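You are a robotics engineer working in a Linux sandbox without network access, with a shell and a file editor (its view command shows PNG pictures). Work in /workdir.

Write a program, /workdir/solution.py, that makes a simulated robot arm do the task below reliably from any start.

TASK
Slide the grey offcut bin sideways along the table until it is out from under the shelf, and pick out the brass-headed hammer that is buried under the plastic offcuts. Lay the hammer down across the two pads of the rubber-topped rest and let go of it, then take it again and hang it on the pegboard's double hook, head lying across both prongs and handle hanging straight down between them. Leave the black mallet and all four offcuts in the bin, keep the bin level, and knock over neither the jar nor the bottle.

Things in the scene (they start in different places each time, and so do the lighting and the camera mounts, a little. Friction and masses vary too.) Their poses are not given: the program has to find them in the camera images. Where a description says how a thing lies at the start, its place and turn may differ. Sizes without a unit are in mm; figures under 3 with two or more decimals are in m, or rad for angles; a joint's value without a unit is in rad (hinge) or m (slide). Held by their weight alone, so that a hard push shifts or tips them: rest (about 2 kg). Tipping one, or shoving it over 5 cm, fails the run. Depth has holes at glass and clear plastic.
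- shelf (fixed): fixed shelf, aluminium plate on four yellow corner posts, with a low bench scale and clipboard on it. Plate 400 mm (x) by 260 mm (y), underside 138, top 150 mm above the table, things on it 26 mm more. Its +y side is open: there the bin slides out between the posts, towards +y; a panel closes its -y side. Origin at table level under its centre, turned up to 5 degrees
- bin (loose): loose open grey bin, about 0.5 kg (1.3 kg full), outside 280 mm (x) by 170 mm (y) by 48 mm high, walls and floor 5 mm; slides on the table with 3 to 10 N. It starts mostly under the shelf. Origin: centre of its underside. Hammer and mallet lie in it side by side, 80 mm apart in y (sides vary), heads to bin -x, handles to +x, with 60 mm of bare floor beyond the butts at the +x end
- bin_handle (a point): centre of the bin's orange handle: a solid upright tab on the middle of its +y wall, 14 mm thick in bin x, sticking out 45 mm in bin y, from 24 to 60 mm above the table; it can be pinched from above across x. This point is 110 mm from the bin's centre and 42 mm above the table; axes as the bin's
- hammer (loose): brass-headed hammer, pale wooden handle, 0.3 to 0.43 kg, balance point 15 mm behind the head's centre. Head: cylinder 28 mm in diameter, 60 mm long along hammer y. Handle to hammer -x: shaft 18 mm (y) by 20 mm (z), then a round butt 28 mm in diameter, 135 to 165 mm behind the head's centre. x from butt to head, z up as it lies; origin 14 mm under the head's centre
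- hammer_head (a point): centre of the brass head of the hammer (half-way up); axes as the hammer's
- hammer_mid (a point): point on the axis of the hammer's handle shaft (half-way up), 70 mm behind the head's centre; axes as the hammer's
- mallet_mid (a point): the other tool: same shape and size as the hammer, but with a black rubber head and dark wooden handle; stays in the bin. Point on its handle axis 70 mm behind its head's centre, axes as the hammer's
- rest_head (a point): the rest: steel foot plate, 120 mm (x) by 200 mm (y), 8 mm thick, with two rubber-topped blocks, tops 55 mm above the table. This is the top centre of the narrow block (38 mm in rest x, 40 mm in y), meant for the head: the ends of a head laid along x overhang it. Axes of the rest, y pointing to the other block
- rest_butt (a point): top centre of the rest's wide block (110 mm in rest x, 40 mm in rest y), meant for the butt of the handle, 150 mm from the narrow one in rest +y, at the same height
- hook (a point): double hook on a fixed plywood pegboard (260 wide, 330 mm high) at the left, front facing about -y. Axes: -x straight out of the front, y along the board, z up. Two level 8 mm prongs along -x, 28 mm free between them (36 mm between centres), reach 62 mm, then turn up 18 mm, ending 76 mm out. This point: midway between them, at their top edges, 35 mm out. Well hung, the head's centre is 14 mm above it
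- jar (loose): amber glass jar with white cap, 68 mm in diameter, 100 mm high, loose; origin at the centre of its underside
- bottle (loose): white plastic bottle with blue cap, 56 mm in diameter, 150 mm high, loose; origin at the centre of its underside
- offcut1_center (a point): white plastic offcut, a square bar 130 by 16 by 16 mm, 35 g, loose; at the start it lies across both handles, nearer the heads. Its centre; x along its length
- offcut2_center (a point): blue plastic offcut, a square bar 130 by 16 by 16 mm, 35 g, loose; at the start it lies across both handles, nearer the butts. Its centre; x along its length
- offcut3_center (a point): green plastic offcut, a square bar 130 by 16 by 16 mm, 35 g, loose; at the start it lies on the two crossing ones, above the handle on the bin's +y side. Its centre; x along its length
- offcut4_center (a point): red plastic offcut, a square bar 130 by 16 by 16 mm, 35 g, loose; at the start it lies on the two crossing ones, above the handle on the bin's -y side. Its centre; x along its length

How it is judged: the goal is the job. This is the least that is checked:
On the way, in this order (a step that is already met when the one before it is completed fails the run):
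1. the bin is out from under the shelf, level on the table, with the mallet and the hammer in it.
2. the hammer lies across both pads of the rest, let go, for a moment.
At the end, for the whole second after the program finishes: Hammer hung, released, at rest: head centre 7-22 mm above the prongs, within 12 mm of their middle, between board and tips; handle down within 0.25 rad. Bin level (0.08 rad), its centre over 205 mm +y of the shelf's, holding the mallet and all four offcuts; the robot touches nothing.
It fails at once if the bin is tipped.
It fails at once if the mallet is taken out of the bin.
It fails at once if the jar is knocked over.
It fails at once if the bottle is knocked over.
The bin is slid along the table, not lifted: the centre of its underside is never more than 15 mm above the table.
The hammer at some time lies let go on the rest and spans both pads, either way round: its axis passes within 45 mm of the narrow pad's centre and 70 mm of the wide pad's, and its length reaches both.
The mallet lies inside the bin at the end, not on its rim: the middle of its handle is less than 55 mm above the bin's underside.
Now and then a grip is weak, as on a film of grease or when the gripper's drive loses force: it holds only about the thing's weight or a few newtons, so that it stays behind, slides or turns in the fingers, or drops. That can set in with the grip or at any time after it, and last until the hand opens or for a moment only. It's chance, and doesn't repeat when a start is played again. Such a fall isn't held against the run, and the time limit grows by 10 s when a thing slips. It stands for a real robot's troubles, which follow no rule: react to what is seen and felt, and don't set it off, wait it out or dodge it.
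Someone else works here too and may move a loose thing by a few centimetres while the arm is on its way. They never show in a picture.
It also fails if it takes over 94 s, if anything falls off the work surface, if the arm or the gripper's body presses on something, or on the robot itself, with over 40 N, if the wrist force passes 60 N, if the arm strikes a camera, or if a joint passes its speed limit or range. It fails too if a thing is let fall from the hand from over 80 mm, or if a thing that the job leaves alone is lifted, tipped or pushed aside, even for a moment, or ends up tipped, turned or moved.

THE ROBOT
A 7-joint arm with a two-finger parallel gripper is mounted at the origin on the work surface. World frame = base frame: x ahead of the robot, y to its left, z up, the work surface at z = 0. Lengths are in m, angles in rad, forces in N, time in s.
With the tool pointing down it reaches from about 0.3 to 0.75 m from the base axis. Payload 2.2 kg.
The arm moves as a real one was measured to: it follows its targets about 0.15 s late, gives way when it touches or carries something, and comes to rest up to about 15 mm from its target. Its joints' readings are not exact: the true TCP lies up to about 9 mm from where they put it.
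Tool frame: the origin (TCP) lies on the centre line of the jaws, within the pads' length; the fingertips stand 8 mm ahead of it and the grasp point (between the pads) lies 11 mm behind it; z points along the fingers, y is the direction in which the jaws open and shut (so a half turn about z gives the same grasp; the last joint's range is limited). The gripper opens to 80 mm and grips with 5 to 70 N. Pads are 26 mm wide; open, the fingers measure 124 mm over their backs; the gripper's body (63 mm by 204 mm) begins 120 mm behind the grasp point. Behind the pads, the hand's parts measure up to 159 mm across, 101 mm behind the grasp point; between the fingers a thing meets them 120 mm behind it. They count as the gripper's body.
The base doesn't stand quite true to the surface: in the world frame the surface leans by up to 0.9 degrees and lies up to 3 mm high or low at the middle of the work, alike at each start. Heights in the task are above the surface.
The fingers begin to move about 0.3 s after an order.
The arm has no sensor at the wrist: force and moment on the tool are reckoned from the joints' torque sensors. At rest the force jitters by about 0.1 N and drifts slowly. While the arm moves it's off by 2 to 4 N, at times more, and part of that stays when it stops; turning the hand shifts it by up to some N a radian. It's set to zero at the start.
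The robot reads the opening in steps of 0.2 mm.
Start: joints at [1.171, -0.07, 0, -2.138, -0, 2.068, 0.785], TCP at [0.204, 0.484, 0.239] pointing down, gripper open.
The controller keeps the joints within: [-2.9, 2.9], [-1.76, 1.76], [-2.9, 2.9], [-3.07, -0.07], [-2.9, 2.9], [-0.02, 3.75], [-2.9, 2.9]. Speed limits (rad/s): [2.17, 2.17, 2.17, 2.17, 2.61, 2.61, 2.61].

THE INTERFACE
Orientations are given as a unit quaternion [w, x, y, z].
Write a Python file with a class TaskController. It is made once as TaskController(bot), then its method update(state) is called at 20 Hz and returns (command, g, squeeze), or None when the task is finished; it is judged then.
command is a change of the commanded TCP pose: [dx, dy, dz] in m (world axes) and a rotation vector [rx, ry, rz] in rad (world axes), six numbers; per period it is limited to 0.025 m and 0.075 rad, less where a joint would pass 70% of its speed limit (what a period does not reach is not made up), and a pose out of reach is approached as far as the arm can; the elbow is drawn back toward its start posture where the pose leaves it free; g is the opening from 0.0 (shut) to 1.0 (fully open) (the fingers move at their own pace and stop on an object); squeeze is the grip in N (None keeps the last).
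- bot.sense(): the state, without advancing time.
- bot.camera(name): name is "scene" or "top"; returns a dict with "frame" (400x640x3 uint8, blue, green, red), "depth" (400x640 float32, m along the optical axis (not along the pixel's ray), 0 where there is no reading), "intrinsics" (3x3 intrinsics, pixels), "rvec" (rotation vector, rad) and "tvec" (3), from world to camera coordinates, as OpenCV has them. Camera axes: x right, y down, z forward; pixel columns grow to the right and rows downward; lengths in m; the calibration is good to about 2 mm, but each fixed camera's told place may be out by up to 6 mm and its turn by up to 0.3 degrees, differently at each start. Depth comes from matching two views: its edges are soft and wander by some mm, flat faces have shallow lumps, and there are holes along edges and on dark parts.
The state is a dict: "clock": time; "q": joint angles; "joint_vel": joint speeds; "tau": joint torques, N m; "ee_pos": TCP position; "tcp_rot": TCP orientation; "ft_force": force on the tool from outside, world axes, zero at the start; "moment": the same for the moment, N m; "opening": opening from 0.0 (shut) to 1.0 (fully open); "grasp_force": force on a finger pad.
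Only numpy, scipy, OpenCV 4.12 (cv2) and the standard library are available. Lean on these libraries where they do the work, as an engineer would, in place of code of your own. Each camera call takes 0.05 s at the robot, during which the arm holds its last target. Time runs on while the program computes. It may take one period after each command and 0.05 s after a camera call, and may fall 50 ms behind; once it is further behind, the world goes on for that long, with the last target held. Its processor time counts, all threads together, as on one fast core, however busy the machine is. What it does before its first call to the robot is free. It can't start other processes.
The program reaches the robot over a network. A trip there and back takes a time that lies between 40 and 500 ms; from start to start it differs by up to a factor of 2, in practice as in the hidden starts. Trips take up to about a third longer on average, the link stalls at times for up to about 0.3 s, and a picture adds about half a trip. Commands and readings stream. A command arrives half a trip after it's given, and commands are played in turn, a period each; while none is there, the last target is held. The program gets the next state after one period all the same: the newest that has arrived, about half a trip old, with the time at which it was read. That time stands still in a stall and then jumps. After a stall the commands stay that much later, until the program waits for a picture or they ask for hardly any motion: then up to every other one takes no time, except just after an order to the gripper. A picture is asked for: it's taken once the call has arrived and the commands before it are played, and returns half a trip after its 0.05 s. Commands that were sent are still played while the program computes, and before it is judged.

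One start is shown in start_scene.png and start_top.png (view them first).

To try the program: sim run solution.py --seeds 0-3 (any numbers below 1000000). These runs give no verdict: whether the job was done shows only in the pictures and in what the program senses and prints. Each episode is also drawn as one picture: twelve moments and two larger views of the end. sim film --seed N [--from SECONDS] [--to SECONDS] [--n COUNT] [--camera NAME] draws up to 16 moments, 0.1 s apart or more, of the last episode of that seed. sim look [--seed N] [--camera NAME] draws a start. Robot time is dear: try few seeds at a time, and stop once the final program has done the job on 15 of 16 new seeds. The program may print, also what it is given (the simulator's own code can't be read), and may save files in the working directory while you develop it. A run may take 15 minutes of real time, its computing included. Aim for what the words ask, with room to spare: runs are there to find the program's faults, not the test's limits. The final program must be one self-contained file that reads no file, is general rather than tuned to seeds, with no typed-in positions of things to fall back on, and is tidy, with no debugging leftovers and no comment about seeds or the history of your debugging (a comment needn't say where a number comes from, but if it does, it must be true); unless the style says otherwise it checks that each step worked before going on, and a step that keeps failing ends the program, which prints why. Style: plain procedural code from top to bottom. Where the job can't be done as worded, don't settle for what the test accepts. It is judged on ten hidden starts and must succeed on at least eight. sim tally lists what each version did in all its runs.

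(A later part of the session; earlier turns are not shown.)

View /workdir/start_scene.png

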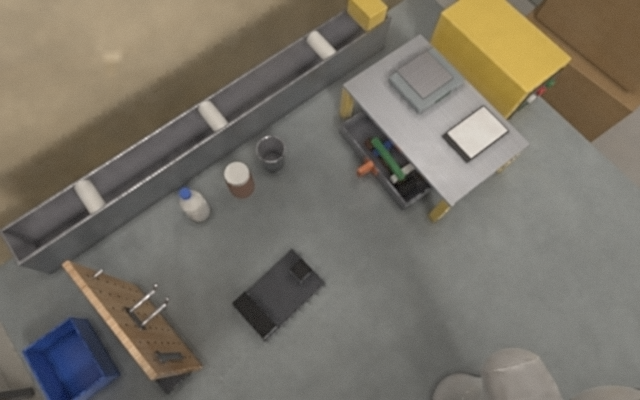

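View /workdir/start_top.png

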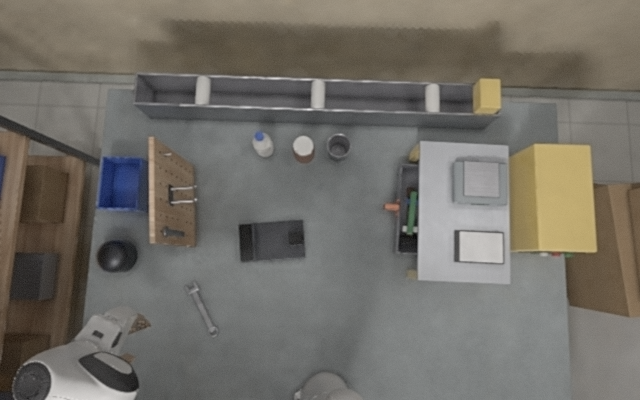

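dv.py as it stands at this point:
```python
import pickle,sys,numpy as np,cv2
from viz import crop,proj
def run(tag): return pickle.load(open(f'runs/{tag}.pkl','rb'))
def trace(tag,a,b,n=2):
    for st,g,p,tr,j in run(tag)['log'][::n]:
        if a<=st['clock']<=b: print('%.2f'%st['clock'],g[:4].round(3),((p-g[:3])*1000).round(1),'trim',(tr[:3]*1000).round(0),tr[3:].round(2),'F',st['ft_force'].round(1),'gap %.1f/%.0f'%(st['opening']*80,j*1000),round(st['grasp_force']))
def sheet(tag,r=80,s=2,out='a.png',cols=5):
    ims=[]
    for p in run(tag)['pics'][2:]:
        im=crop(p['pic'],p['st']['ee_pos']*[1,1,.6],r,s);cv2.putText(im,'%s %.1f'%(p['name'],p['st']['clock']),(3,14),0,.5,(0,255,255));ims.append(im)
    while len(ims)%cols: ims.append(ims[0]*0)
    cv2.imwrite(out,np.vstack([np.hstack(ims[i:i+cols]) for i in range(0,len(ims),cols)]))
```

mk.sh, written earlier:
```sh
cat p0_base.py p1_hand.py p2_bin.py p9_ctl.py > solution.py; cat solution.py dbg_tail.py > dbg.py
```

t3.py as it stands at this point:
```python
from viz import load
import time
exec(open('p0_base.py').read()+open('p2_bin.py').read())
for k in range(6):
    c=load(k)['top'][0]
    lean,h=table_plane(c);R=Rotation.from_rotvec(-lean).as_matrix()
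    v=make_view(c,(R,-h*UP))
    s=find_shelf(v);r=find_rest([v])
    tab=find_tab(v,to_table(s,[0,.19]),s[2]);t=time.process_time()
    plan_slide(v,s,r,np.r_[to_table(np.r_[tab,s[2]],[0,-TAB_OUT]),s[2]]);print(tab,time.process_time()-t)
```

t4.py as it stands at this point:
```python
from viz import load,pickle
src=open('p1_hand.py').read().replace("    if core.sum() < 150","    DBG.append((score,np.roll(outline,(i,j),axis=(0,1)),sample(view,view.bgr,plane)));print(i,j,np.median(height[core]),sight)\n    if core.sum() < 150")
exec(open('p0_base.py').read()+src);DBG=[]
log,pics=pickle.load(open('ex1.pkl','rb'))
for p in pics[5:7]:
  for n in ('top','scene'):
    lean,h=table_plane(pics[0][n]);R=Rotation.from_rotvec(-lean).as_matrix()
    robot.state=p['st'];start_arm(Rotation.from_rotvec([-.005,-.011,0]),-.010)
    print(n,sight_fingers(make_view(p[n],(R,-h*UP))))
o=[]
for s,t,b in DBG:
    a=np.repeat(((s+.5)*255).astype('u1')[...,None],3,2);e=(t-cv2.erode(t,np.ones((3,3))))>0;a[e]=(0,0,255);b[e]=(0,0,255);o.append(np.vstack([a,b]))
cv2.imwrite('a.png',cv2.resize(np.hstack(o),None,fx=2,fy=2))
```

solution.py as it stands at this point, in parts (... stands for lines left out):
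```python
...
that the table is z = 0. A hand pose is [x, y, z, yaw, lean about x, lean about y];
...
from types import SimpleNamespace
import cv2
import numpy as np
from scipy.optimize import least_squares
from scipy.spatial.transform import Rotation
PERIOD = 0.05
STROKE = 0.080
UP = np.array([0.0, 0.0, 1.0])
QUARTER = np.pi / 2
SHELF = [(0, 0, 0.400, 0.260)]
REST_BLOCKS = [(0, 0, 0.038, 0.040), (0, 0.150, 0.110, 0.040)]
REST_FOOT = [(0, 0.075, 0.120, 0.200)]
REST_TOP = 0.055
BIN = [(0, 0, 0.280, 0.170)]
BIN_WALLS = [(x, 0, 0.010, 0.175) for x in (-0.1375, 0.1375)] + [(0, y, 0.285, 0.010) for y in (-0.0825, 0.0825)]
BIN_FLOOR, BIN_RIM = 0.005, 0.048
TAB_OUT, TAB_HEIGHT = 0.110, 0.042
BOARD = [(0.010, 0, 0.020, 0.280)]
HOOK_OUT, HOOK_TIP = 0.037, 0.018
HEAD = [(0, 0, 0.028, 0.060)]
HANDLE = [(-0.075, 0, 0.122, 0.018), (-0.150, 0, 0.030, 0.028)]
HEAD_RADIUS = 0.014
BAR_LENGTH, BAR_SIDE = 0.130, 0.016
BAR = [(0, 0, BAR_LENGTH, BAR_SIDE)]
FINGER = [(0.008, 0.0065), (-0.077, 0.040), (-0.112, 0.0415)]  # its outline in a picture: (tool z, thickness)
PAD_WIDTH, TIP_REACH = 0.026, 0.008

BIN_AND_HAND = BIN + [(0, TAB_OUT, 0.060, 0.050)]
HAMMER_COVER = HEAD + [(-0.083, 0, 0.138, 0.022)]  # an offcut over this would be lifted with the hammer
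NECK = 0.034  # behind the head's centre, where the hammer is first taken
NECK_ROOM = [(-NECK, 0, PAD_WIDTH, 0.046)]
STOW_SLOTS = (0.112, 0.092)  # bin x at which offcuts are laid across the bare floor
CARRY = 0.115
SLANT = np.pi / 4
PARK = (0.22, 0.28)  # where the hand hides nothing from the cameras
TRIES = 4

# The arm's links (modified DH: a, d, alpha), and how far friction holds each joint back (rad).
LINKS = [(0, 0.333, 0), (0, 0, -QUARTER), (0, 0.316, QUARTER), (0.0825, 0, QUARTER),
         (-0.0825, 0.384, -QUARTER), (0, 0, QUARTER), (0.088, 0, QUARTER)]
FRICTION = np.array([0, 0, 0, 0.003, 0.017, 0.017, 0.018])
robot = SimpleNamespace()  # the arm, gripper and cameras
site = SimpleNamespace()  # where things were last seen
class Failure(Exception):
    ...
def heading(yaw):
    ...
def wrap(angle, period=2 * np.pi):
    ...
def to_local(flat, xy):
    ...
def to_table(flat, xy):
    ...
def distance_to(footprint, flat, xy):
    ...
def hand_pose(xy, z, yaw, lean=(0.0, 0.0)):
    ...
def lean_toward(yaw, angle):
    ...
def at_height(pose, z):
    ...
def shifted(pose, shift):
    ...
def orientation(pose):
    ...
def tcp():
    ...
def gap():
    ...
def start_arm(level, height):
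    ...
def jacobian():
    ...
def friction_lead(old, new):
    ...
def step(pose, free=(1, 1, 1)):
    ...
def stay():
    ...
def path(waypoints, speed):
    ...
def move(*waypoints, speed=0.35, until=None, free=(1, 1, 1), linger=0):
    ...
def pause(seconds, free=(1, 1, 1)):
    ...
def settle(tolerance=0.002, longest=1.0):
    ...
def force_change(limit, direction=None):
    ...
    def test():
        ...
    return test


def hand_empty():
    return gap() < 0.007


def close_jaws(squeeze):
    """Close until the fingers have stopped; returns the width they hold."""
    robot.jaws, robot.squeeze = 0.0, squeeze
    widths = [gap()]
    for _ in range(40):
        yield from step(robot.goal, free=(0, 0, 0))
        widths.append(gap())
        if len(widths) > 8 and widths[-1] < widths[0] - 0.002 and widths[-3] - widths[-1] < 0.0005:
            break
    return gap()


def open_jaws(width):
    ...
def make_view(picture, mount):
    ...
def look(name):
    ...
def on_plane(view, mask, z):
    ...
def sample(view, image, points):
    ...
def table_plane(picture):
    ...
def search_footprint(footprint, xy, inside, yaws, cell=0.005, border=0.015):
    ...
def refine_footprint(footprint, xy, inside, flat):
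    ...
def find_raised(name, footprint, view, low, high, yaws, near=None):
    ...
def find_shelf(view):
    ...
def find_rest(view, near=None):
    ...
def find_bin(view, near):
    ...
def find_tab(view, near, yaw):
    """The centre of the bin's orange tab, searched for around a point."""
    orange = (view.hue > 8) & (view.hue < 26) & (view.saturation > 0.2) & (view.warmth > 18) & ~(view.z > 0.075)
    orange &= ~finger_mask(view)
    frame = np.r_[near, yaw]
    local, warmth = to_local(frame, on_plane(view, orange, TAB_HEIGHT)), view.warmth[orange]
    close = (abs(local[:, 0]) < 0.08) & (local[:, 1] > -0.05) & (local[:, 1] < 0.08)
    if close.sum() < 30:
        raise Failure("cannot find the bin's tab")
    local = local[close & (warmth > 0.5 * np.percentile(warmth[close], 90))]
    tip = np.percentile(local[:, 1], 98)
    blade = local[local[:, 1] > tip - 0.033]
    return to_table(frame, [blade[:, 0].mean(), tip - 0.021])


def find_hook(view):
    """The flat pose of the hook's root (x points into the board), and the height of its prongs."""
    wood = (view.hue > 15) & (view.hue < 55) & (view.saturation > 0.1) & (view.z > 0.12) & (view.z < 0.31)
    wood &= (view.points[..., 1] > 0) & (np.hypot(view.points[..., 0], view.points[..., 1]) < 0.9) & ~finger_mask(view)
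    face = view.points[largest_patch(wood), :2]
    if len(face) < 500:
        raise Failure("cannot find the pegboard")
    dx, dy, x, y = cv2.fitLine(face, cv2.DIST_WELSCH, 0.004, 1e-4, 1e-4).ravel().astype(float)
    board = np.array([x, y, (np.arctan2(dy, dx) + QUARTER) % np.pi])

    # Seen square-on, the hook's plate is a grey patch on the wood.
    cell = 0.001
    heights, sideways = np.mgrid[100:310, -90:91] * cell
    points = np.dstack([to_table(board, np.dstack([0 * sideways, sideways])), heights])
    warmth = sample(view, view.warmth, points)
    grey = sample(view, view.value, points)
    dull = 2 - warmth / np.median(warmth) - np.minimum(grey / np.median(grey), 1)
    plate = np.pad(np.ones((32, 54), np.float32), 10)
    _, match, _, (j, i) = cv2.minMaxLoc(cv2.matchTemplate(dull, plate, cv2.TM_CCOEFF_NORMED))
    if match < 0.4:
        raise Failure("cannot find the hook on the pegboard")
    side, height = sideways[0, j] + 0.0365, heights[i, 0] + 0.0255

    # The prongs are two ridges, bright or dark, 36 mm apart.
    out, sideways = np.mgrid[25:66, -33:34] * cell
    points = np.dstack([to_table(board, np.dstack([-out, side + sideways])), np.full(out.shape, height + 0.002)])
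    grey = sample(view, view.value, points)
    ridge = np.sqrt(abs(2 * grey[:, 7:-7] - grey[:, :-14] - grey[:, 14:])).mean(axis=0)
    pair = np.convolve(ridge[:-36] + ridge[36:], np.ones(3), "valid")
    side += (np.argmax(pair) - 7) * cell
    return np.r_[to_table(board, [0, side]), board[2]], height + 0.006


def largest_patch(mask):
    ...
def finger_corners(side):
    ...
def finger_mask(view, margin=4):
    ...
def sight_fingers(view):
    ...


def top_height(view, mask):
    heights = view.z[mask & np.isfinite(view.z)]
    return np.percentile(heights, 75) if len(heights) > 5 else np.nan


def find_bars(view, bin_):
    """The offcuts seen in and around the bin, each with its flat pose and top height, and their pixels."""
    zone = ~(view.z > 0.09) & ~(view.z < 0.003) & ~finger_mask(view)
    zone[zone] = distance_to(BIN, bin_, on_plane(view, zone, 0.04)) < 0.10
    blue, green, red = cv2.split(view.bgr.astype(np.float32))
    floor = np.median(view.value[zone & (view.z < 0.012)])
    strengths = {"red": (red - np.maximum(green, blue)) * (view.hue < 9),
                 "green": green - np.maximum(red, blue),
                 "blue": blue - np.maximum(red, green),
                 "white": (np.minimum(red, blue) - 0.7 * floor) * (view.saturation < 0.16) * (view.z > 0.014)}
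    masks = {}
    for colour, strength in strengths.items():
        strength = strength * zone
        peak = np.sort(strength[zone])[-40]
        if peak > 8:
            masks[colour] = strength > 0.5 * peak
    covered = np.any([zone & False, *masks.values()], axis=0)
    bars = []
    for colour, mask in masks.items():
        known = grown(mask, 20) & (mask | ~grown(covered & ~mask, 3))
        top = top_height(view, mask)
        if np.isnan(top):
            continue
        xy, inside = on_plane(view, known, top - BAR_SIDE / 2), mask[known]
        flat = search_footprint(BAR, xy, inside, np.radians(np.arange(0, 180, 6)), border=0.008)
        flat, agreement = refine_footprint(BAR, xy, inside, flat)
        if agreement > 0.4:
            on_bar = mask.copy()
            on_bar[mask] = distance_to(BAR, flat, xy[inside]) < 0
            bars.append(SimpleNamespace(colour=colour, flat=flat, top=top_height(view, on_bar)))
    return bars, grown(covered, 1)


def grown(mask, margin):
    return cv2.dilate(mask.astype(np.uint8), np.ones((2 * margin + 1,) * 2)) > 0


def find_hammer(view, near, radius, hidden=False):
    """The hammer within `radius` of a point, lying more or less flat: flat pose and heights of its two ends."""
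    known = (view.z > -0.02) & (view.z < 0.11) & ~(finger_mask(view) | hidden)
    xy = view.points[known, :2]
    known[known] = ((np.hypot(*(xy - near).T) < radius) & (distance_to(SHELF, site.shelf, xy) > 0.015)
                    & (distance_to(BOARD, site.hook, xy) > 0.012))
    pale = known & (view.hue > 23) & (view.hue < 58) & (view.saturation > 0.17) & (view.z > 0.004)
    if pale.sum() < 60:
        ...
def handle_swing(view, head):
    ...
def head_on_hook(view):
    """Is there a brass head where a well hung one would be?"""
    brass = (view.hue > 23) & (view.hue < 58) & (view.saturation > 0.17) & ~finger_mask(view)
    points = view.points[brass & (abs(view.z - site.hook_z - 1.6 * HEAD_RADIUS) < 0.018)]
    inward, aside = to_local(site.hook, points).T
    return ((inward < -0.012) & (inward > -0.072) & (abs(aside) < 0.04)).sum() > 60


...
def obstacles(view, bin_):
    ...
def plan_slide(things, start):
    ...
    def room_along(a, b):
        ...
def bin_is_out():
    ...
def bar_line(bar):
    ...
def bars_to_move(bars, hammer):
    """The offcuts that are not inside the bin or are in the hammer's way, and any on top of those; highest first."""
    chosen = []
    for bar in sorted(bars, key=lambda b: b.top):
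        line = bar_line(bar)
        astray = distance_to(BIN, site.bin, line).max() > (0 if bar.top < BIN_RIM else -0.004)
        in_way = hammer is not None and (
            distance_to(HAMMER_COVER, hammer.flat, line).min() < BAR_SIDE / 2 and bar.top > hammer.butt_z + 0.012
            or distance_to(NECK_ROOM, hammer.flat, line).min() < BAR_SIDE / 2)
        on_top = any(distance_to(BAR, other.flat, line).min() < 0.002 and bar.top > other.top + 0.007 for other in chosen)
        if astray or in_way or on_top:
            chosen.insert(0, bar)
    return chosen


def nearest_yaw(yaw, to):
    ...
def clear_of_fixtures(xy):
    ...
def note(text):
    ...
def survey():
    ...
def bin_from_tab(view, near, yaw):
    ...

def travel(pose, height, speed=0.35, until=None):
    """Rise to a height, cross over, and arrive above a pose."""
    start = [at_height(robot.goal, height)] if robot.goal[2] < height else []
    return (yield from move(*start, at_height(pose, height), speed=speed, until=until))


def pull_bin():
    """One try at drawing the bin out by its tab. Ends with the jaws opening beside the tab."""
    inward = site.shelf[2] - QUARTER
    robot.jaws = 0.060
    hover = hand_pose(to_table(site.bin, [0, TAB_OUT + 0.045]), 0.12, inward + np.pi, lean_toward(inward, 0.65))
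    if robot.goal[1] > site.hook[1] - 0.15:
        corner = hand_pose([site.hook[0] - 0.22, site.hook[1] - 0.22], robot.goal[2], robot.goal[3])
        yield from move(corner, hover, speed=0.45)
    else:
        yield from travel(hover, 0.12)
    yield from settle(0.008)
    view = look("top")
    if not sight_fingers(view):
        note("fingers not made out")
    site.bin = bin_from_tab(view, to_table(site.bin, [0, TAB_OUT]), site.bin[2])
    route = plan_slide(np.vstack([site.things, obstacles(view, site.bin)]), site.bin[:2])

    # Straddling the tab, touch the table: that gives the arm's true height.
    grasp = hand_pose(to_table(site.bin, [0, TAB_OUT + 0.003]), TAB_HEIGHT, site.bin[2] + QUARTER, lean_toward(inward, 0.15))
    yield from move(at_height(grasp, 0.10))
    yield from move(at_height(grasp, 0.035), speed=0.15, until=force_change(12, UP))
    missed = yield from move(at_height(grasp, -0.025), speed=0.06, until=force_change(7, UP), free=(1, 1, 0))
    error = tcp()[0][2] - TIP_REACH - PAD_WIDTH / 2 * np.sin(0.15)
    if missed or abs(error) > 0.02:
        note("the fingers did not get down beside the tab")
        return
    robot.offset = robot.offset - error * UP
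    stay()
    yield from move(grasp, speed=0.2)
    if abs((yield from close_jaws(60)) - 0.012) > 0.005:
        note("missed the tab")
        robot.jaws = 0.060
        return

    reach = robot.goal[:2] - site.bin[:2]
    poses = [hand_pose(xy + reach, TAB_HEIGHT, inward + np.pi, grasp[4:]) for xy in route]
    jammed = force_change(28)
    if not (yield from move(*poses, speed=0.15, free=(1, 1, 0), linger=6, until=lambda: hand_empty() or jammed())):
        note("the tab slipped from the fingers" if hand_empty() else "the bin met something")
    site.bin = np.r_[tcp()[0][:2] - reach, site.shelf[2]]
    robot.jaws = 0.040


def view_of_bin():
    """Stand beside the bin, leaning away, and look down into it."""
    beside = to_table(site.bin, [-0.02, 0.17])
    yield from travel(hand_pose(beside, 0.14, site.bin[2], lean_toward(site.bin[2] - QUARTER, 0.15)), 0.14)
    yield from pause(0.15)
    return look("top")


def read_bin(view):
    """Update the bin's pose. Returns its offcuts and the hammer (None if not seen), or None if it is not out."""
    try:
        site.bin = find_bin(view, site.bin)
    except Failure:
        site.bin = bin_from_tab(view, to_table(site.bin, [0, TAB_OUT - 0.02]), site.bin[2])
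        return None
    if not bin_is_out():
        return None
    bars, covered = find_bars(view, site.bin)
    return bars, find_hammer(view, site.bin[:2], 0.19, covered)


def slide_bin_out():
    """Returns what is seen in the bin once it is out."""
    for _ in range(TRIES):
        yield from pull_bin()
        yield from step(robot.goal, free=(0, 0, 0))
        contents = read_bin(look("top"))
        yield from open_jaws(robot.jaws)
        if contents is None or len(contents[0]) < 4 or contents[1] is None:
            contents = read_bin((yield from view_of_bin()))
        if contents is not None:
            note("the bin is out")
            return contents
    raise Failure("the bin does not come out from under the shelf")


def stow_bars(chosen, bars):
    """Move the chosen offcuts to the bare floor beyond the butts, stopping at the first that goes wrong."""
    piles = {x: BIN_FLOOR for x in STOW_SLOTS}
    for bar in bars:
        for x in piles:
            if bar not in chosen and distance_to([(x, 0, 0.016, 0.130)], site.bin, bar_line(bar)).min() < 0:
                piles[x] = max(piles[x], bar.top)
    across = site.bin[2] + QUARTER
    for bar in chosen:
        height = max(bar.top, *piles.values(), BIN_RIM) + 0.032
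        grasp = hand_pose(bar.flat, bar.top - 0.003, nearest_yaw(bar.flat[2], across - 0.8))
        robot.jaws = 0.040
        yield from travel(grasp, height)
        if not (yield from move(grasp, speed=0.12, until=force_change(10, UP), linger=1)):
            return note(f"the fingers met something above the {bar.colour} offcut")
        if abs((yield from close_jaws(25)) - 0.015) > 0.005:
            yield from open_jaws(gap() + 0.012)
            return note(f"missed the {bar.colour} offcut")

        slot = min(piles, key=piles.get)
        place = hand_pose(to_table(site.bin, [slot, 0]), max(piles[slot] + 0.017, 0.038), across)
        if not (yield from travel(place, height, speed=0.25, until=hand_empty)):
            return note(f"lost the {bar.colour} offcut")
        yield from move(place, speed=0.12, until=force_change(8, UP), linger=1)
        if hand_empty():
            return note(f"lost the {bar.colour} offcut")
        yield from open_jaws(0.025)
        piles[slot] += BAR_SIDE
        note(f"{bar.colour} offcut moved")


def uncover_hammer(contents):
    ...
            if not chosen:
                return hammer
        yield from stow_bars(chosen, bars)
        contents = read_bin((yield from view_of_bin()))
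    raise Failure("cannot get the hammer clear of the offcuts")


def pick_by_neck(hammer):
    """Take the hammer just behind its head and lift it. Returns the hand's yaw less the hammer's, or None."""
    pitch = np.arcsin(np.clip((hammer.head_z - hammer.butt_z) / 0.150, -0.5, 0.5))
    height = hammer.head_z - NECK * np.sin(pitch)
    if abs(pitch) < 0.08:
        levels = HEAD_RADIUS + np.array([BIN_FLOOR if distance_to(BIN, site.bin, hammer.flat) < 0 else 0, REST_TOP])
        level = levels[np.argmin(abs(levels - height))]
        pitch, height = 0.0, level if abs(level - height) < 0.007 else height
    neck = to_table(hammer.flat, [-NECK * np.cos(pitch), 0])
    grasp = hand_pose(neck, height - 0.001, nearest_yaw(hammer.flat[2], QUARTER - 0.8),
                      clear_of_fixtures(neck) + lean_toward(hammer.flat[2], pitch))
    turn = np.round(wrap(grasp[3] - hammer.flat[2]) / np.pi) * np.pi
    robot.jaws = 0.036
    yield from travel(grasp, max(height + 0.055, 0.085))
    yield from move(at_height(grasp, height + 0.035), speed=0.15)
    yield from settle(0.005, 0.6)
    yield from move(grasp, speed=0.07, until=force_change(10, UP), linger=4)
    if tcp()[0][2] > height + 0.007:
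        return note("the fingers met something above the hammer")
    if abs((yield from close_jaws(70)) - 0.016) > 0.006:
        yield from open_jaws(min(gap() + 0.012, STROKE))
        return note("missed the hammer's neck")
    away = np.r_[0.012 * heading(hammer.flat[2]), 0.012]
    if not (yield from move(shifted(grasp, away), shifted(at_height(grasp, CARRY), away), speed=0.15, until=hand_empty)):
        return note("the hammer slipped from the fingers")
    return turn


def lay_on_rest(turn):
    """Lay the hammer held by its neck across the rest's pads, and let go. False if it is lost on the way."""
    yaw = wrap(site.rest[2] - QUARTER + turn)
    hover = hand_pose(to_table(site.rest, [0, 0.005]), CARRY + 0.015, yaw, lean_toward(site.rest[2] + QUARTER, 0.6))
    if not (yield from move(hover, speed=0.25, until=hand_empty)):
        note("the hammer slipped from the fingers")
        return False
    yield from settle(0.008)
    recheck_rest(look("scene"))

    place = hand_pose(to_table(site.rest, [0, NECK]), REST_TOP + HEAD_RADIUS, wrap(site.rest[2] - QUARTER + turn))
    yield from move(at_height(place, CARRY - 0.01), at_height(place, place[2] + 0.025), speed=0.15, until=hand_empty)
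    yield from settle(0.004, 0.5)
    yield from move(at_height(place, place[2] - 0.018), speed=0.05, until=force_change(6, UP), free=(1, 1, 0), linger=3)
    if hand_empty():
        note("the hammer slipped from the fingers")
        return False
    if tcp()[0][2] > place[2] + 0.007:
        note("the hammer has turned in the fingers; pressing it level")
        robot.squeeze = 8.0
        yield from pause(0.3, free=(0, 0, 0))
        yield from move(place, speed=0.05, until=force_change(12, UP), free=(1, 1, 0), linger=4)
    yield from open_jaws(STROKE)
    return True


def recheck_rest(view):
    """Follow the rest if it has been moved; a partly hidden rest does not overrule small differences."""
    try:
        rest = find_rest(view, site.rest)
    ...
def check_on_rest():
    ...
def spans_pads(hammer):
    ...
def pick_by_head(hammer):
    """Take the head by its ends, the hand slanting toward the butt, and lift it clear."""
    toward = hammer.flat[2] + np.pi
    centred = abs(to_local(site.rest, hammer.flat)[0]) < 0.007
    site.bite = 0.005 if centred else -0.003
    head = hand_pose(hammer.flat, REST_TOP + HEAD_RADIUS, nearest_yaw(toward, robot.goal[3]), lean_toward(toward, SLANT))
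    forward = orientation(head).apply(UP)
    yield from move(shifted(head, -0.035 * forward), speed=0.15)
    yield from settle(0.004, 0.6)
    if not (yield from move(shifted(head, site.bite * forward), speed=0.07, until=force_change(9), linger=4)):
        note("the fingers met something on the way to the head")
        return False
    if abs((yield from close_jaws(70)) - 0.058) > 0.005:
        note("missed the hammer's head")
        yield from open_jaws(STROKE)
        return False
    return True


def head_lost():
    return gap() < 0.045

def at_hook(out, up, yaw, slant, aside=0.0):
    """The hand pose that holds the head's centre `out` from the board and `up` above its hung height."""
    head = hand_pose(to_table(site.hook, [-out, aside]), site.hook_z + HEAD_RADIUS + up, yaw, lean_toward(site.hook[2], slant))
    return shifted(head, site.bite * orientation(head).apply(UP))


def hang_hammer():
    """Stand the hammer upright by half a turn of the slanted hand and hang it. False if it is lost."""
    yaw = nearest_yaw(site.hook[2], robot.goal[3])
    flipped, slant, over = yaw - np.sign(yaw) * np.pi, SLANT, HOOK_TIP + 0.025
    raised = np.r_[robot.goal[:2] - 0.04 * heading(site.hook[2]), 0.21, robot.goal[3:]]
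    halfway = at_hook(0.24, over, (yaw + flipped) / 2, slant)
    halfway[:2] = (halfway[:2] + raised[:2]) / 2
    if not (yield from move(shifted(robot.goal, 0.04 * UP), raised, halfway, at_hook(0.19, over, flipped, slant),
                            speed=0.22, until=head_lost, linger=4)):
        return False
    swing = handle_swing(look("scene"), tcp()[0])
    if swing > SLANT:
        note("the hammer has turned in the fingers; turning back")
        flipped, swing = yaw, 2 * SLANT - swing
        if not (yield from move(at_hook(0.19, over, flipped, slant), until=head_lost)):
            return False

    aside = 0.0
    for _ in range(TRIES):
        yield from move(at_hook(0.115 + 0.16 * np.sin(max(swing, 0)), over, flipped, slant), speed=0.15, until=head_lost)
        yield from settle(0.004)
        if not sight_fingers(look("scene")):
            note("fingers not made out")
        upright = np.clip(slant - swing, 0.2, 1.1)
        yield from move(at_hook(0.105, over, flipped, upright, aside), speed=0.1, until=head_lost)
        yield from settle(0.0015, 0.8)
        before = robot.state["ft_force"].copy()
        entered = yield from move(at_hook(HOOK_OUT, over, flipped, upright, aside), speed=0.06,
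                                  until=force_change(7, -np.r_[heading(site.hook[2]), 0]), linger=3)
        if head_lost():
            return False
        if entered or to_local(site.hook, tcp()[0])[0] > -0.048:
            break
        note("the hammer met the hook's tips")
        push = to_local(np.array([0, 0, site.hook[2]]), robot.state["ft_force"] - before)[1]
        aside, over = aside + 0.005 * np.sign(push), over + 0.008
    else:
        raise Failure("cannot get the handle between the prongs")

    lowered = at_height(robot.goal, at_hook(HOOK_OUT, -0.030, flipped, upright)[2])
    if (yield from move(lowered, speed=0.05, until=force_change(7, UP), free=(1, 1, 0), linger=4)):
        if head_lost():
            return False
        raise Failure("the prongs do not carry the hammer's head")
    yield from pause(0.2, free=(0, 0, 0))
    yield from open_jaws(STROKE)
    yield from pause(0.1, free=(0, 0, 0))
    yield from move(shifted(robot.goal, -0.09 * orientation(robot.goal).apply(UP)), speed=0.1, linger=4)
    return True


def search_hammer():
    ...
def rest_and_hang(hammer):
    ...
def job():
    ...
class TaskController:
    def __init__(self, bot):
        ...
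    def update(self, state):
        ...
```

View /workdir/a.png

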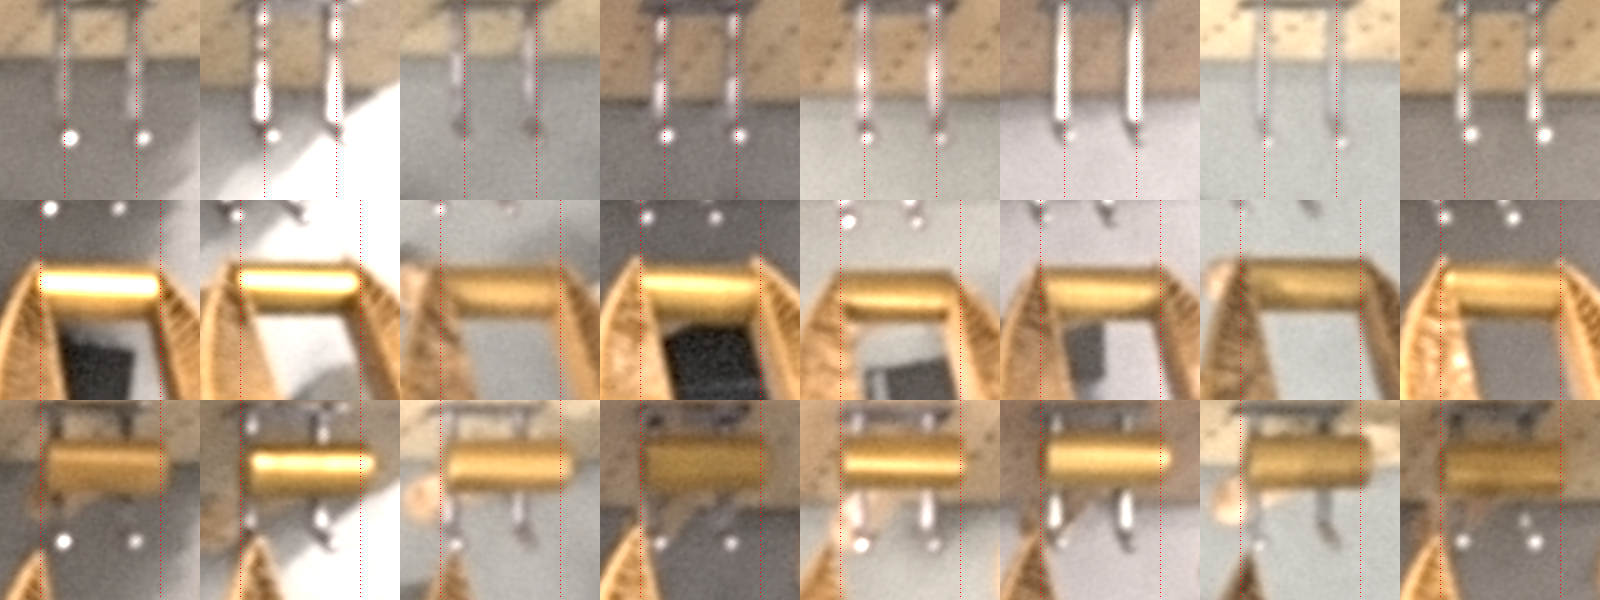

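```bash
cd /workdir; python3 - <<'E'
def sub(s,a,b):
    assert a in s,a
    return s.replace(a,b)
def block(s,a,b,new):
    i=s.index(a);j=s.index(b,i) if b else len(s)
    return s[:i]+new+s[j:]
s=open('p0_base.py').read()
s=sub(s,"HOOK_OUT, HOOK_TIP = 0.037, 0.018","HOOK_OUT, HOOK_TIP = 0.040, 0.018")
s=sub(s,"def close_jaws(",'''def grip_failing():
    return robot.state["grasp_force"] < 0.5 * robot.squeeze


def close_jaws(''')
s=sub(s,"CARRY = 0.115\n","")
open('p0_base.py','w').write(s)

s=open('p1_hand.py').read()
s=sub(s,"np.dstack([0 * sideways, sideways])","np.dstack([np.full(sideways.shape, -0.003), sideways])")
s=sub(s,"the hook's plate is a grey patch on the wood.","the hook's plate is a grey patch standing a little proud of the wood.")
s=sub(s,"np.full(out.shape, height + 0.002)","np.full(out.shape, height)")
s=sub(s,"height + 0.006","height + 0.004")
s=block(s,"def find_bars(","def grown(",'''def find_bars(view, bin_):
    """The offcuts seen in and around the bin, each with its flat pose and top height, and their pixels."""
    zone = ~grown(view.z > 0.09, 3) & ~(view.z < 0.003) & ~finger_mask(view)
    zone[zone] = distance_to(BIN, bin_, on_plane(view, zone, 0.04)) < 0.10
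    walls = zone & ~(view.z > BIN_RIM + 0.004)
    walls[walls] = distance_to(BIN_WALLS, bin_, on_plane(view, walls, BIN_RIM)) < 0.004
    blue, green, red = cv2.split(view.bgr.astype(np.float32))
    floor = np.median(view.value[zone & (view.z < 0.012)])
    colourless = (view.saturation < 0.16) & (view.z > 0.014) & ~walls
    strengths = {"red": (red - np.maximum(green, blue)) * (view.hue < 9),
                 "green": green - np.maximum(red, blue),
                 "blue": blue - np.maximum(red, green),
                 "white": (np.minimum(red, blue) - 0.7 * floor) * colourless}
    masks = {}
    for colour, strength in strengths.items():
        peak = np.sort(strength[zone])[-40]
        if peak > 8:
            masks[colour] = zone & (strength > 0.5 * peak)
    covered = np.any([zone & False, *masks.values()], axis=0)

    bars = []
    for colour, mask in masks.items():
        top = top_height(view, mask)
        if np.isnan(top):
            continue
        known = grown(mask, 20) & (mask | ~grown(covered & ~mask, 3))
        xy, inside = on_plane(view, known, top - BAR_SIDE / 2), mask[known]
        flat = search_footprint(BAR, xy, inside, np.radians(np.arange(0, 180, 6)), border=0.008)
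        flat, agreement = refine_footprint(BAR, xy, inside, flat)
        distance = distance_to(BAR, flat, xy)
        spill = (inside & (distance > 0.006) & (distance < 0.016)).sum() / max((inside & (distance < 0)).sum(), 1)
        if spill < 0.3 and agreement > (0.4 if distance_to(BIN, bin_, flat) < -0.01 else 0.75):
            on_bar = known.copy()
            on_bar[known] = inside & (distance < 0)
            bars.append(SimpleNamespace(colour=colour, flat=flat, top=top_height(view, on_bar)))
    found = [masks[bar.colour] for bar in bars]
    return bars, grown(np.any([zone & False, *found], axis=0), 1)


''')
open('p1_hand.py','w').write(s)

s=open('p2_bin.py').read()
s=sub(s,"""    points = view.points[brass & (abs(view.z - site.hook_z - 1.6 * HEAD_RADIUS) < 0.018)]""","""    points = view.points[brass & (abs(view.z - site.hook_z - 1.4 * HEAD_RADIUS) < 0.018)]""")
s=sub(s,".sum() > 60",".sum() > 120")
s=sub(s,"astray = distance_to(BIN, site.bin, line).max() > (0 if bar.top < BIN_RIM else -0.004)",
"astray = (distance_to(BIN, site.bin, bar.flat) > 0\n                  or bar.top > BIN_RIM + 0.002 and distance_to(BIN, site.bin, line).max() > -0.004)")
s=block(s,"def pull_bin(","    route = plan_slide",'''def pull_bin():
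    """One try at drawing the bin out by its tab; True if the whole way was made. Leaves the jaws opening."""
    inward = site.shelf[2] - QUARTER
    tab = to_table(site.bin, [0, TAB_OUT])
    lean = np.clip((site.hook[1] - tab[1] - 0.265) / 0.3, 0.15, 0.65)  # as far as the wrist stays off the pegboard
    hover = hand_pose(tab - (0.11 - 0.1 * lean) * heading(inward), 0.13, inward + np.pi, lean_toward(inward, lean))
    robot.jaws = 0.060
    if robot.goal[1] > site.hook[1] - 0.15:
        yield from move(hand_pose(site.hook[:2] - 0.22, robot.goal[2], robot.goal[3]), hover, speed=0.45)
    else:
        yield from travel(hover, hover[2])
    yield from settle(0.008)
    view = look("top")
    if lean > 0.5 and not sight_fingers(view):
        note("fingers not made out; going by the joints")
    site.bin = bin_from_tab(view, tab, site.bin[2])
''')
s=sub(s,"""        note("the fingers did not get down beside the tab")
        return
""","""        note("the fingers did not get down beside the tab")
        return False
""")
s=sub(s,"""        robot.jaws = 0.060
        return
""","""        robot.jaws = 0.060
        return False
""")
s=sub(s,"""    if not (yield from move(*poses, speed=0.15, free=(1, 1, 0), linger=6, until=lambda: hand_empty() or jammed())):
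        note""","""    done = yield from move(*poses, speed=0.15, free=(1, 1, 0), linger=6, until=lambda: hand_empty() or jammed())
    if not done:
        note""")
s=sub(s,"    robot.jaws = 0.040\n\n\ndef view_of_bin","    robot.jaws = 0.040\n    return done\n\n\ndef view_of_bin")
s=sub(s,"0.14, site.bin[2], lean_toward(site.bin[2] - QUARTER, 0.15)), 0.14)","0.155, site.bin[2], lean_toward(site.bin[2] - QUARTER, 0.15)), 0.155)")
s=block(s,"def read_bin(","def stow_bars(",'''def read_bin(view):
    """Update the bin's pose. Returns its offcuts and the hammer (None if not seen), or None unless it is seen out."""
    try:
        site.bin = find_bin(view, site.bin)
    except Failure:
        return None
    if not bin_is_out():
        return None
    bars, covered = find_bars(view, site.bin)
    return bars, find_hammer(view, site.bin[:2], 0.19, covered)


def slide_bin_out():
    """Returns what is seen in the bin once it is out."""
    for _ in range(TRIES):
        done = yield from pull_bin()
        yield from step(robot.goal, free=(0, 0, 0))
        contents = read_bin(look("top"))
        yield from open_jaws(robot.jaws)
        if (len(contents[0]) < 4 or contents[1] is None) if contents else done:
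            contents = read_bin((yield from view_of_bin()))
        if contents:
            note("the bin is out")
            return contents
    raise Failure("the bin does not come out from under the shelf")


''')
s=block(s,"def pick_by_neck(","    yield from settle(0.008)\n    recheck_rest",'''def lift_hammer(*waypoints):
    """Lift the hammer just taken. If the grip gives way, set it down again, let go and return False."""
    start, width = robot.goal, gap()
    if (yield from move(*waypoints, speed=0.15, until=grip_failing)):
        return True
    note("the grip on the hammer gave way")
    touched = force_change(8, UP)
    yield from move(start, speed=0.1, until=lambda: touched() or gap() < width - 0.005, linger=5)
    yield from open_jaws(min(width + 0.022, STROKE))
    return False


def pick_by_neck(hammer):
    """Take the hammer just behind its head and lift it. Returns the hand's yaw for laying it on the rest, or None."""
    in_bin = distance_to(BIN, site.bin, hammer.flat) < 0
    pitch = np.arcsin(np.clip((hammer.head_z - hammer.butt_z) / 0.150, -0.5, 0.5))
    height = hammer.head_z - NECK * np.sin(pitch)
    if abs(pitch) < 0.08:
        levels = HEAD_RADIUS + np.array([BIN_FLOOR if in_bin else 0, REST_TOP])
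        level = levels[np.argmin(abs(levels - height))]
        pitch, height = 0.0, level if abs(level - height) < 0.007 else height
    yaw, end_yaw = (hammer.flat[2] + np.pi + 1.4) % (2 * np.pi) - 1.4, QUARTER
    if yaw > 3.3:  # beyond the last joint's range
        yaw, end_yaw = yaw - np.pi, -QUARTER
    neck = to_table(hammer.flat, [-NECK * np.cos(pitch), 0])
    grasp = hand_pose(neck, max(height, HEAD_RADIUS) - 0.001, yaw, clear_of_fixtures(neck) + lean_toward(hammer.flat[2], pitch))
    back = -orientation(grasp).apply(UP)
    back /= back[2]

    above = shifted(grasp, back * (0.070 if in_bin else 0.16 - height))
    robot.jaws = 0.036
    yield from travel(above, above[2])
    yield from move(shifted(grasp, 0.035 * back), speed=0.15, until=force_change(12))
    yield from settle(0.005, 0.6)
    yield from move(grasp, speed=0.07, until=force_change(10, UP), linger=4)
    if tcp()[0][2] > grasp[2] + 0.008:
        note("the fingers met something above the hammer")
        return (yield from back_off(above))
    if abs((yield from close_jaws(70)) - 0.016) > 0.006:
        note("missed the hammer's neck")
        yield from open_jaws(min(gap() + 0.016, STROKE))
        return (yield from back_off(above))

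    # Draw the butt away from the offcuts first. A wide swing of the handle is made above the bottle and shelf.
    drawn = shifted(grasp, np.r_[0.012 * heading(hammer.flat[2]), 0.012])
    if not (yield from lift_hammer(drawn, shifted(drawn, 0.045 * back))):
        return (yield from back_off(above))
    carry = 0.115 if in_bin and abs(end_yaw - yaw - QUARTER) < 0.6 else 0.195
    yield from move(shifted(drawn, (carry - drawn[2]) * back), speed=0.25)
    return end_yaw


def back_off(pose):
    yield from move(pose, speed=0.2)


def lay_on_rest(end_yaw):
    """Lay the hammer held by its neck across the rest's pads, and let go. False if it is lost on the way."""
    hover = hand_pose(to_table(site.rest, [0, 0.005]), 0.13, site.rest[2] + end_yaw, lean_toward(site.rest[2] + QUARTER, 0.6))
    if not (yield from move(at_height(hover, max(robot.goal[2], hover[2])), hover, speed=0.25, until=hand_empty)):
        note("the hammer slipped from the fingers")
        return False
''')
s=sub(s,"wrap(site.rest[2] - QUARTER + turn))","site.rest[2] + end_yaw)")
s=sub(s,"at_height(place, CARRY - 0.01)","at_height(place, place[2] + 0.04)")
s=sub(s,"site.bite = 0.005 if centred else -0.003","robot.bite = 0.008 if centred else -0.001  # how far the TCP goes past the head's axis")
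s=s.replace("site.bite","robot.bite")
s=sub(s,"""        yield from open_jaws(STROKE)
        return False
    return True


def head_lost():
    return gap() < 0.045
""","""        yield from open_jaws(STROKE)
        return False
    return (yield from lift_hammer(shifted(robot.goal, 0.06 * UP)))


def head_lost():
    return gap() < 0.052
""")
s=block(s,"def hang_hammer(",None,'''def stand_upright():
    """Half a turn of the slanted hand brings the handle down. Returns the yaw and the handle's swing, or None."""
    yaw = nearest_yaw(site.hook[2], robot.goal[3])
    flipped = yaw - np.sign(yaw) * np.pi
    raised = np.r_[robot.goal[:2] - 0.04 * heading(site.hook[2]), 0.22, robot.goal[3:]]
    halfway = at_hook(0.24, OVER_TIPS, (yaw + flipped) / 2, SLANT)
    halfway[:2] = (halfway[:2] + raised[:2]) / 2
    if not (yield from move(raised, halfway, at_hook(0.20, OVER_TIPS, flipped, SLANT), speed=0.22, until=head_lost, linger=4)):
        return None
    swing = handle_swing(look("scene"), tcp()[0])
    if swing < SLANT:
        return flipped, swing
    note("the hammer has turned in the fingers; turning back")
    if (yield from move(at_hook(0.20, OVER_TIPS, yaw, SLANT), until=head_lost)):
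        return yaw, 2 * SLANT - swing
    return None


def put_on_hook(yaw, swing):
    """Pass the handle between the prongs and lower the head onto them, or until the hammer is lost."""
    slant, over, aside = max(SLANT - swing, 0.2), OVER_TIPS, 0.0
    yield from move(at_hook(0.115 + 0.13 * np.sin(swing), over, yaw, SLANT), speed=0.15, until=head_lost)
    yield from settle(0.004)
    if not (head_lost() or sight_fingers(look("scene"))):
        note("fingers not made out; going by the last sighting")
    for _ in range(TRIES):
        yield from move(at_hook(0.105, over, yaw, slant, aside), speed=0.1, until=head_lost)
        if head_lost():
            return
        yield from settle(0.0015, 0.8)
        before, blocked = robot.state["ft_force"].copy(), force_change(7, -np.r_[heading(site.hook[2]), 0])
        yield from move(at_hook(HOOK_OUT, over, yaw, slant, aside), speed=0.06, linger=3,
                        until=lambda: blocked() or head_lost())
        if head_lost():
            return
        if to_local(site.hook, robot.goal)[0] < -0.048:
            note("the hammer met the hook's tips")
            push = to_local(np.array([0, 0, site.hook[2]]), robot.state["ft_force"] - before)[1]
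            aside, over = aside + 0.005 * np.sign(push), over + 0.008
            continue
        entry, carried = robot.goal, force_change(7, UP)
        missed = yield from move(at_height(entry, entry[2] - over - 0.024), speed=0.05, free=(1, 1, 0), linger=4,
                                 until=lambda: carried() or head_lost())
        if not missed or grip_failing():
            return
        note("the prongs do not carry the head")
        yield from move(entry, speed=0.1)
    raise Failure("cannot get the hammer's head onto the prongs")


def hang_hammer():
    """From lifted off the rest to let go and seen hanging."""
    upright = yield from stand_upright()
    if upright:
        yield from put_on_hook(*upright)
    if head_lost():
        note("the hammer slipped from the fingers")
    yield from pause(0.2, free=(0, 0, 0))
    yield from open_jaws(STROKE)
    yield from pause(0.1, free=(0, 0, 0))
    if not upright:
        return False
    yield from move(shifted(robot.goal, -0.10 * orientation(robot.goal).apply(UP)), speed=0.1, linger=4)
    return head_on_hook(look("scene"))


def search_hammer():
    """Stand aside and look for a hammer that is not where it should be. None if it hangs on the hook after all."""
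    robot.jaws = 0.036
    yield from travel(hand_pose(PARK, 0.25, np.clip(robot.goal[3], -0.5, QUARTER)), 0.25, speed=0.45)
    yield from pause(0.3)
    top, scene = look("top"), look("scene")
    recheck_rest(top)
    if head_on_hook(scene):
        return None
    contents = read_bin(top)
    if contents and contents[1] and distance_to(BIN, site.bin, contents[1].flat) < 0:
        return (yield from uncover_hammer(contents))
    for view in (top, scene):
        hammer = find_hammer(view, site.rest[:2], 0.45)
        if hammer:
            return hammer
    raise Failure("cannot find the hammer")


def rest_and_hang(hammer):
    """One try at the hammer's whole way from where it lies to the hook."""
    if not spans_pads(hammer):
        end_yaw = yield from pick_by_neck(hammer)
        if end_yaw is None or not (yield from lay_on_rest(end_yaw)):
            return False
    for _ in range(TRIES):
        hammer = yield from check_on_rest()
        if hammer is None or not spans_pads(hammer):
            note("the hammer does not lie across the pads")
            return False
        note("the hammer lies on the rest")
        if (yield from pick_by_head(hammer)):
            return (yield from hang_hammer())
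    return False


def leave_bin_in_order():
    """See that the bin is still out and that no offcut has ended up on its rim or beside it."""
    view = look("top")
    for _ in range(TRIES):
        contents = read_bin(view) or read_bin((yield from view_of_bin())) or (yield from slide_bin_out())
        astray = bars_to_move(contents[0], None)
        if not astray and robot.goal[2] > 0.15:
            return
        yield from stow_bars(astray, contents[0])
        view = yield from view_of_bin()
    raise Failure("cannot get all the offcuts back into the bin")


def job():
    survey()
    contents = yield from slide_bin_out()
    hammer = yield from uncover_hammer(contents)
    for _ in range(TRIES):
        if (yield from rest_and_hang(hammer)):
            break
        hammer = yield from search_hammer()
        if hammer is None:
            break
    else:
        raise Failure("cannot get the hammer onto the hook")
    note("the hammer hangs on the hook")
    yield from leave_bin_in_order()
    yield from pause(np.clip(90 - robot.state["clock"], 0, 3))  # any swing of the hammer dies down
    note("done")
''')
open('p2_bin.py','w').write(s)
s=open('p0_base.py').read()
s=sub(s,"SLANT = ","OVER_TIPS = HOOK_TIP + 0.022  # how far above its hung height the head passes the prongs' tips\nSLANT = ")
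open('p0_base.py','w').write(s)
s=open('p1_hand.py').read()
s=sub(s,"(local[:, 1] > -0.05)","(local[:, 1] > -0.10)")
open('p1_hand.py','w').write(s)
E
sh mk.sh
cat > t11.py <<'E'
from dv import *
import glob
exec(open('solution.py').read())
for f in sorted(glob.glob('runs/*.pkl')):
  t=f[5:9];d=run(t);robot.level=d['level'];P=d['pics'];robot.mounts=d['mounts']
  def V(p): robot.state=p['st'];robot.offset=p['offset'];robot.jaws=1;return make_view(p['pic'],d['mounts'][p['name']])
  v=V(P[1]);site.hook,site.hook_z=find_hook(v)
  def cnt(view):
    brass = (view.hue > 23) & (view.hue < 58) & (view.saturation > 0.17) & ~finger_mask(view)
    points = view.points[brass & (abs(view.z - site.hook_z - 1.4 * HEAD_RADIUS) < 0.018)]
    inward, aside = to_local(site.hook, points).T
    return ((inward < -0.012) & (inward > -0.072) & (abs(aside) < 0.04)).sum()
  c0=cnt(v);v=V(P[0]);site.shelf=find_shelf(v);zt=find_hook(v)[1]
  print(t,site.hook.round(4),round(site.hook_z,4),round(zt,4),c0,cnt(V([p for p in P if p['name']=='scene'][-1])))
  for p in [p for p in P if p['name']=='top'][3:4]+[p for p in P if p['name']=='top'][-1:]:
    v=V(p);site.bin=np.r_[p['goal'][:2]+[.02,-.17],site.shelf[2]];r=read_bin(v)
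    print('    ',r and [(b.colour,round(float(b.top),3)) for b in r[0]],r and [b.colour for b in bars_to_move(*r)])
  p=[p for p in P if p['name']=='top'][2];v=V(p);site.bin=np.r_[p['goal'][:2]+[0,-.113],site.shelf[2]];r=read_bin(v)
  print('  0 ',r and [(b.colour,(to_local(site.bin,b.flat)*1000).round().tolist()) for b in bars_to_move(*r)])
E
python3 t11.py
```

```text
1355 [0.4743 0.4489 1.6101] 0.2305 0.2265 0 378
     [('blue', 0.032), ('white', 0.034)] []
     [('blue', 0.032), ('white', 0.034)] []
  0  [('green', [-19.0, 41.0]), ('red', [-14.0, -41.0]), ('white', [-65.0, -6.0]), ('blue', [18.0, -2.0])]
3287 [0.4909 0.4044 1.509 ] 0.2315 0.2285 0 427
     None None
     [('blue', 0.036), ('white', 0.033)] []
  0  None
5146 [0.446  0.4226 1.5249] 0.2315 0.2255 0 382
     [('red', 0.056), ('green', 0.022), ('blue', 0.04), ('white', 0.041)] ['red', 'white', 'blue']
     [('blue', 0.036), ('white', 0.035)] []
  0  [('green', [-23.0, 33.0]), ('red', [-20.0, -42.0]), ('white', [-67.0, -3.0]), ('blue', [16.0, -8.0])]
5383 [0.48   0.438  1.5719] 0.2275 0.2245 0 365
     [('red', 0.026), ('green', 0.022), ('blue', 0.034), ('white', 0.033)] []
     [('red', 0.026), ('green', 0.022), ('blue', 0.034), ('white', 0.033)] []
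  0  [('red', [-26.0, -39.0]), ('green', [-15.0, 36.0]), ('blue', [17.0, 5.0]), ('white', [-66.0, -11.0])]
5398 [0.4778 0.3774 1.6908] 0.2355 0.2285 0 279
     [('red', 0.019), ('blue', 0.033), ('white', 0.042)] ['white']
     [('red', 0.025), ('blue', 0.035), ('white', 0.034)] []
  0  [('red', [-26.0, -44.0]), ('green', [-14.0, 37.0]), ('white', [-65.0, -14.0]), ('blue', [18.0, 5.0])]
7713 [0.5291 0.4392 1.5321] 0.2335 0.2245 0 331
     [('red', 0.057), ('green', 0.055), ('blue', 0.042), ('white', 0.043)] ['red', 'green', 'white', 'blue']
     [('red', 0.03), ('blue', 0.031), ('white', 0.035)] []
  0  [('red', [-25.0, -42.0]), ('green', [-15.0, 42.0]), ('white', [-65.0, -5.0]), ('blue', [21.0, 7.0])]
8601 [0.5847 0.4389 1.679 ] 0.2315 0.2315 0 345
     [('red', 0.058), ('green', 0.059), ('blue', 0.039), ('white', 0.044)] ['green', 'red', 'white', 'blue']
     [('red', 0.023), ('blue', 0.033), ('white', 0.033)] []
  0  [('green', [-19.0, 38.0]), ('red', [-17.0, -44.0]), ('white', [-64.0, -4.0]), ('blue', [23.0, -5.0])]
8702 [0.5948 0.429  1.5904] 0.2325 0.2275 0 295
     [('blue', 0.034), ('white', 0.032)] []
     [('blue', 0.034), ('white', 0.032)] []
  0  [('green', [-24.0, 44.0]), ('red', [-16.0, -38.0]), ('white', [-63.0, -6.0]), ('blue', [18.0, -0.0])]
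8736 [0.5224 0.3784 1.712 ] 0.2355 0.2235 0 296
     [('red', 0.027), ('blue', 0.033), ('white', 0.034)] []
     [('red', 0.027), ('blue', 0.033), ('white', 0.034)] []
  0  [('red', [-21.0, -40.0]), ('green', [-27.0, 38.0]), ('white', [-64.0, -7.0]), ('blue', [17.0, -7.0])]
8880 [0.5399 0.3716 1.6336] 0.2325 0.2275 0 312
     [('blue', 0.035), ('white', 0.033)] []
     [('blue', 0.035), ('white', 0.033)] []
  0  [('green', [-22.0, 41.0]), ('red', [-26.0, -40.0]), ('white', [-65.0, -6.0]), ('blue', [22.0, 2.0])]
```

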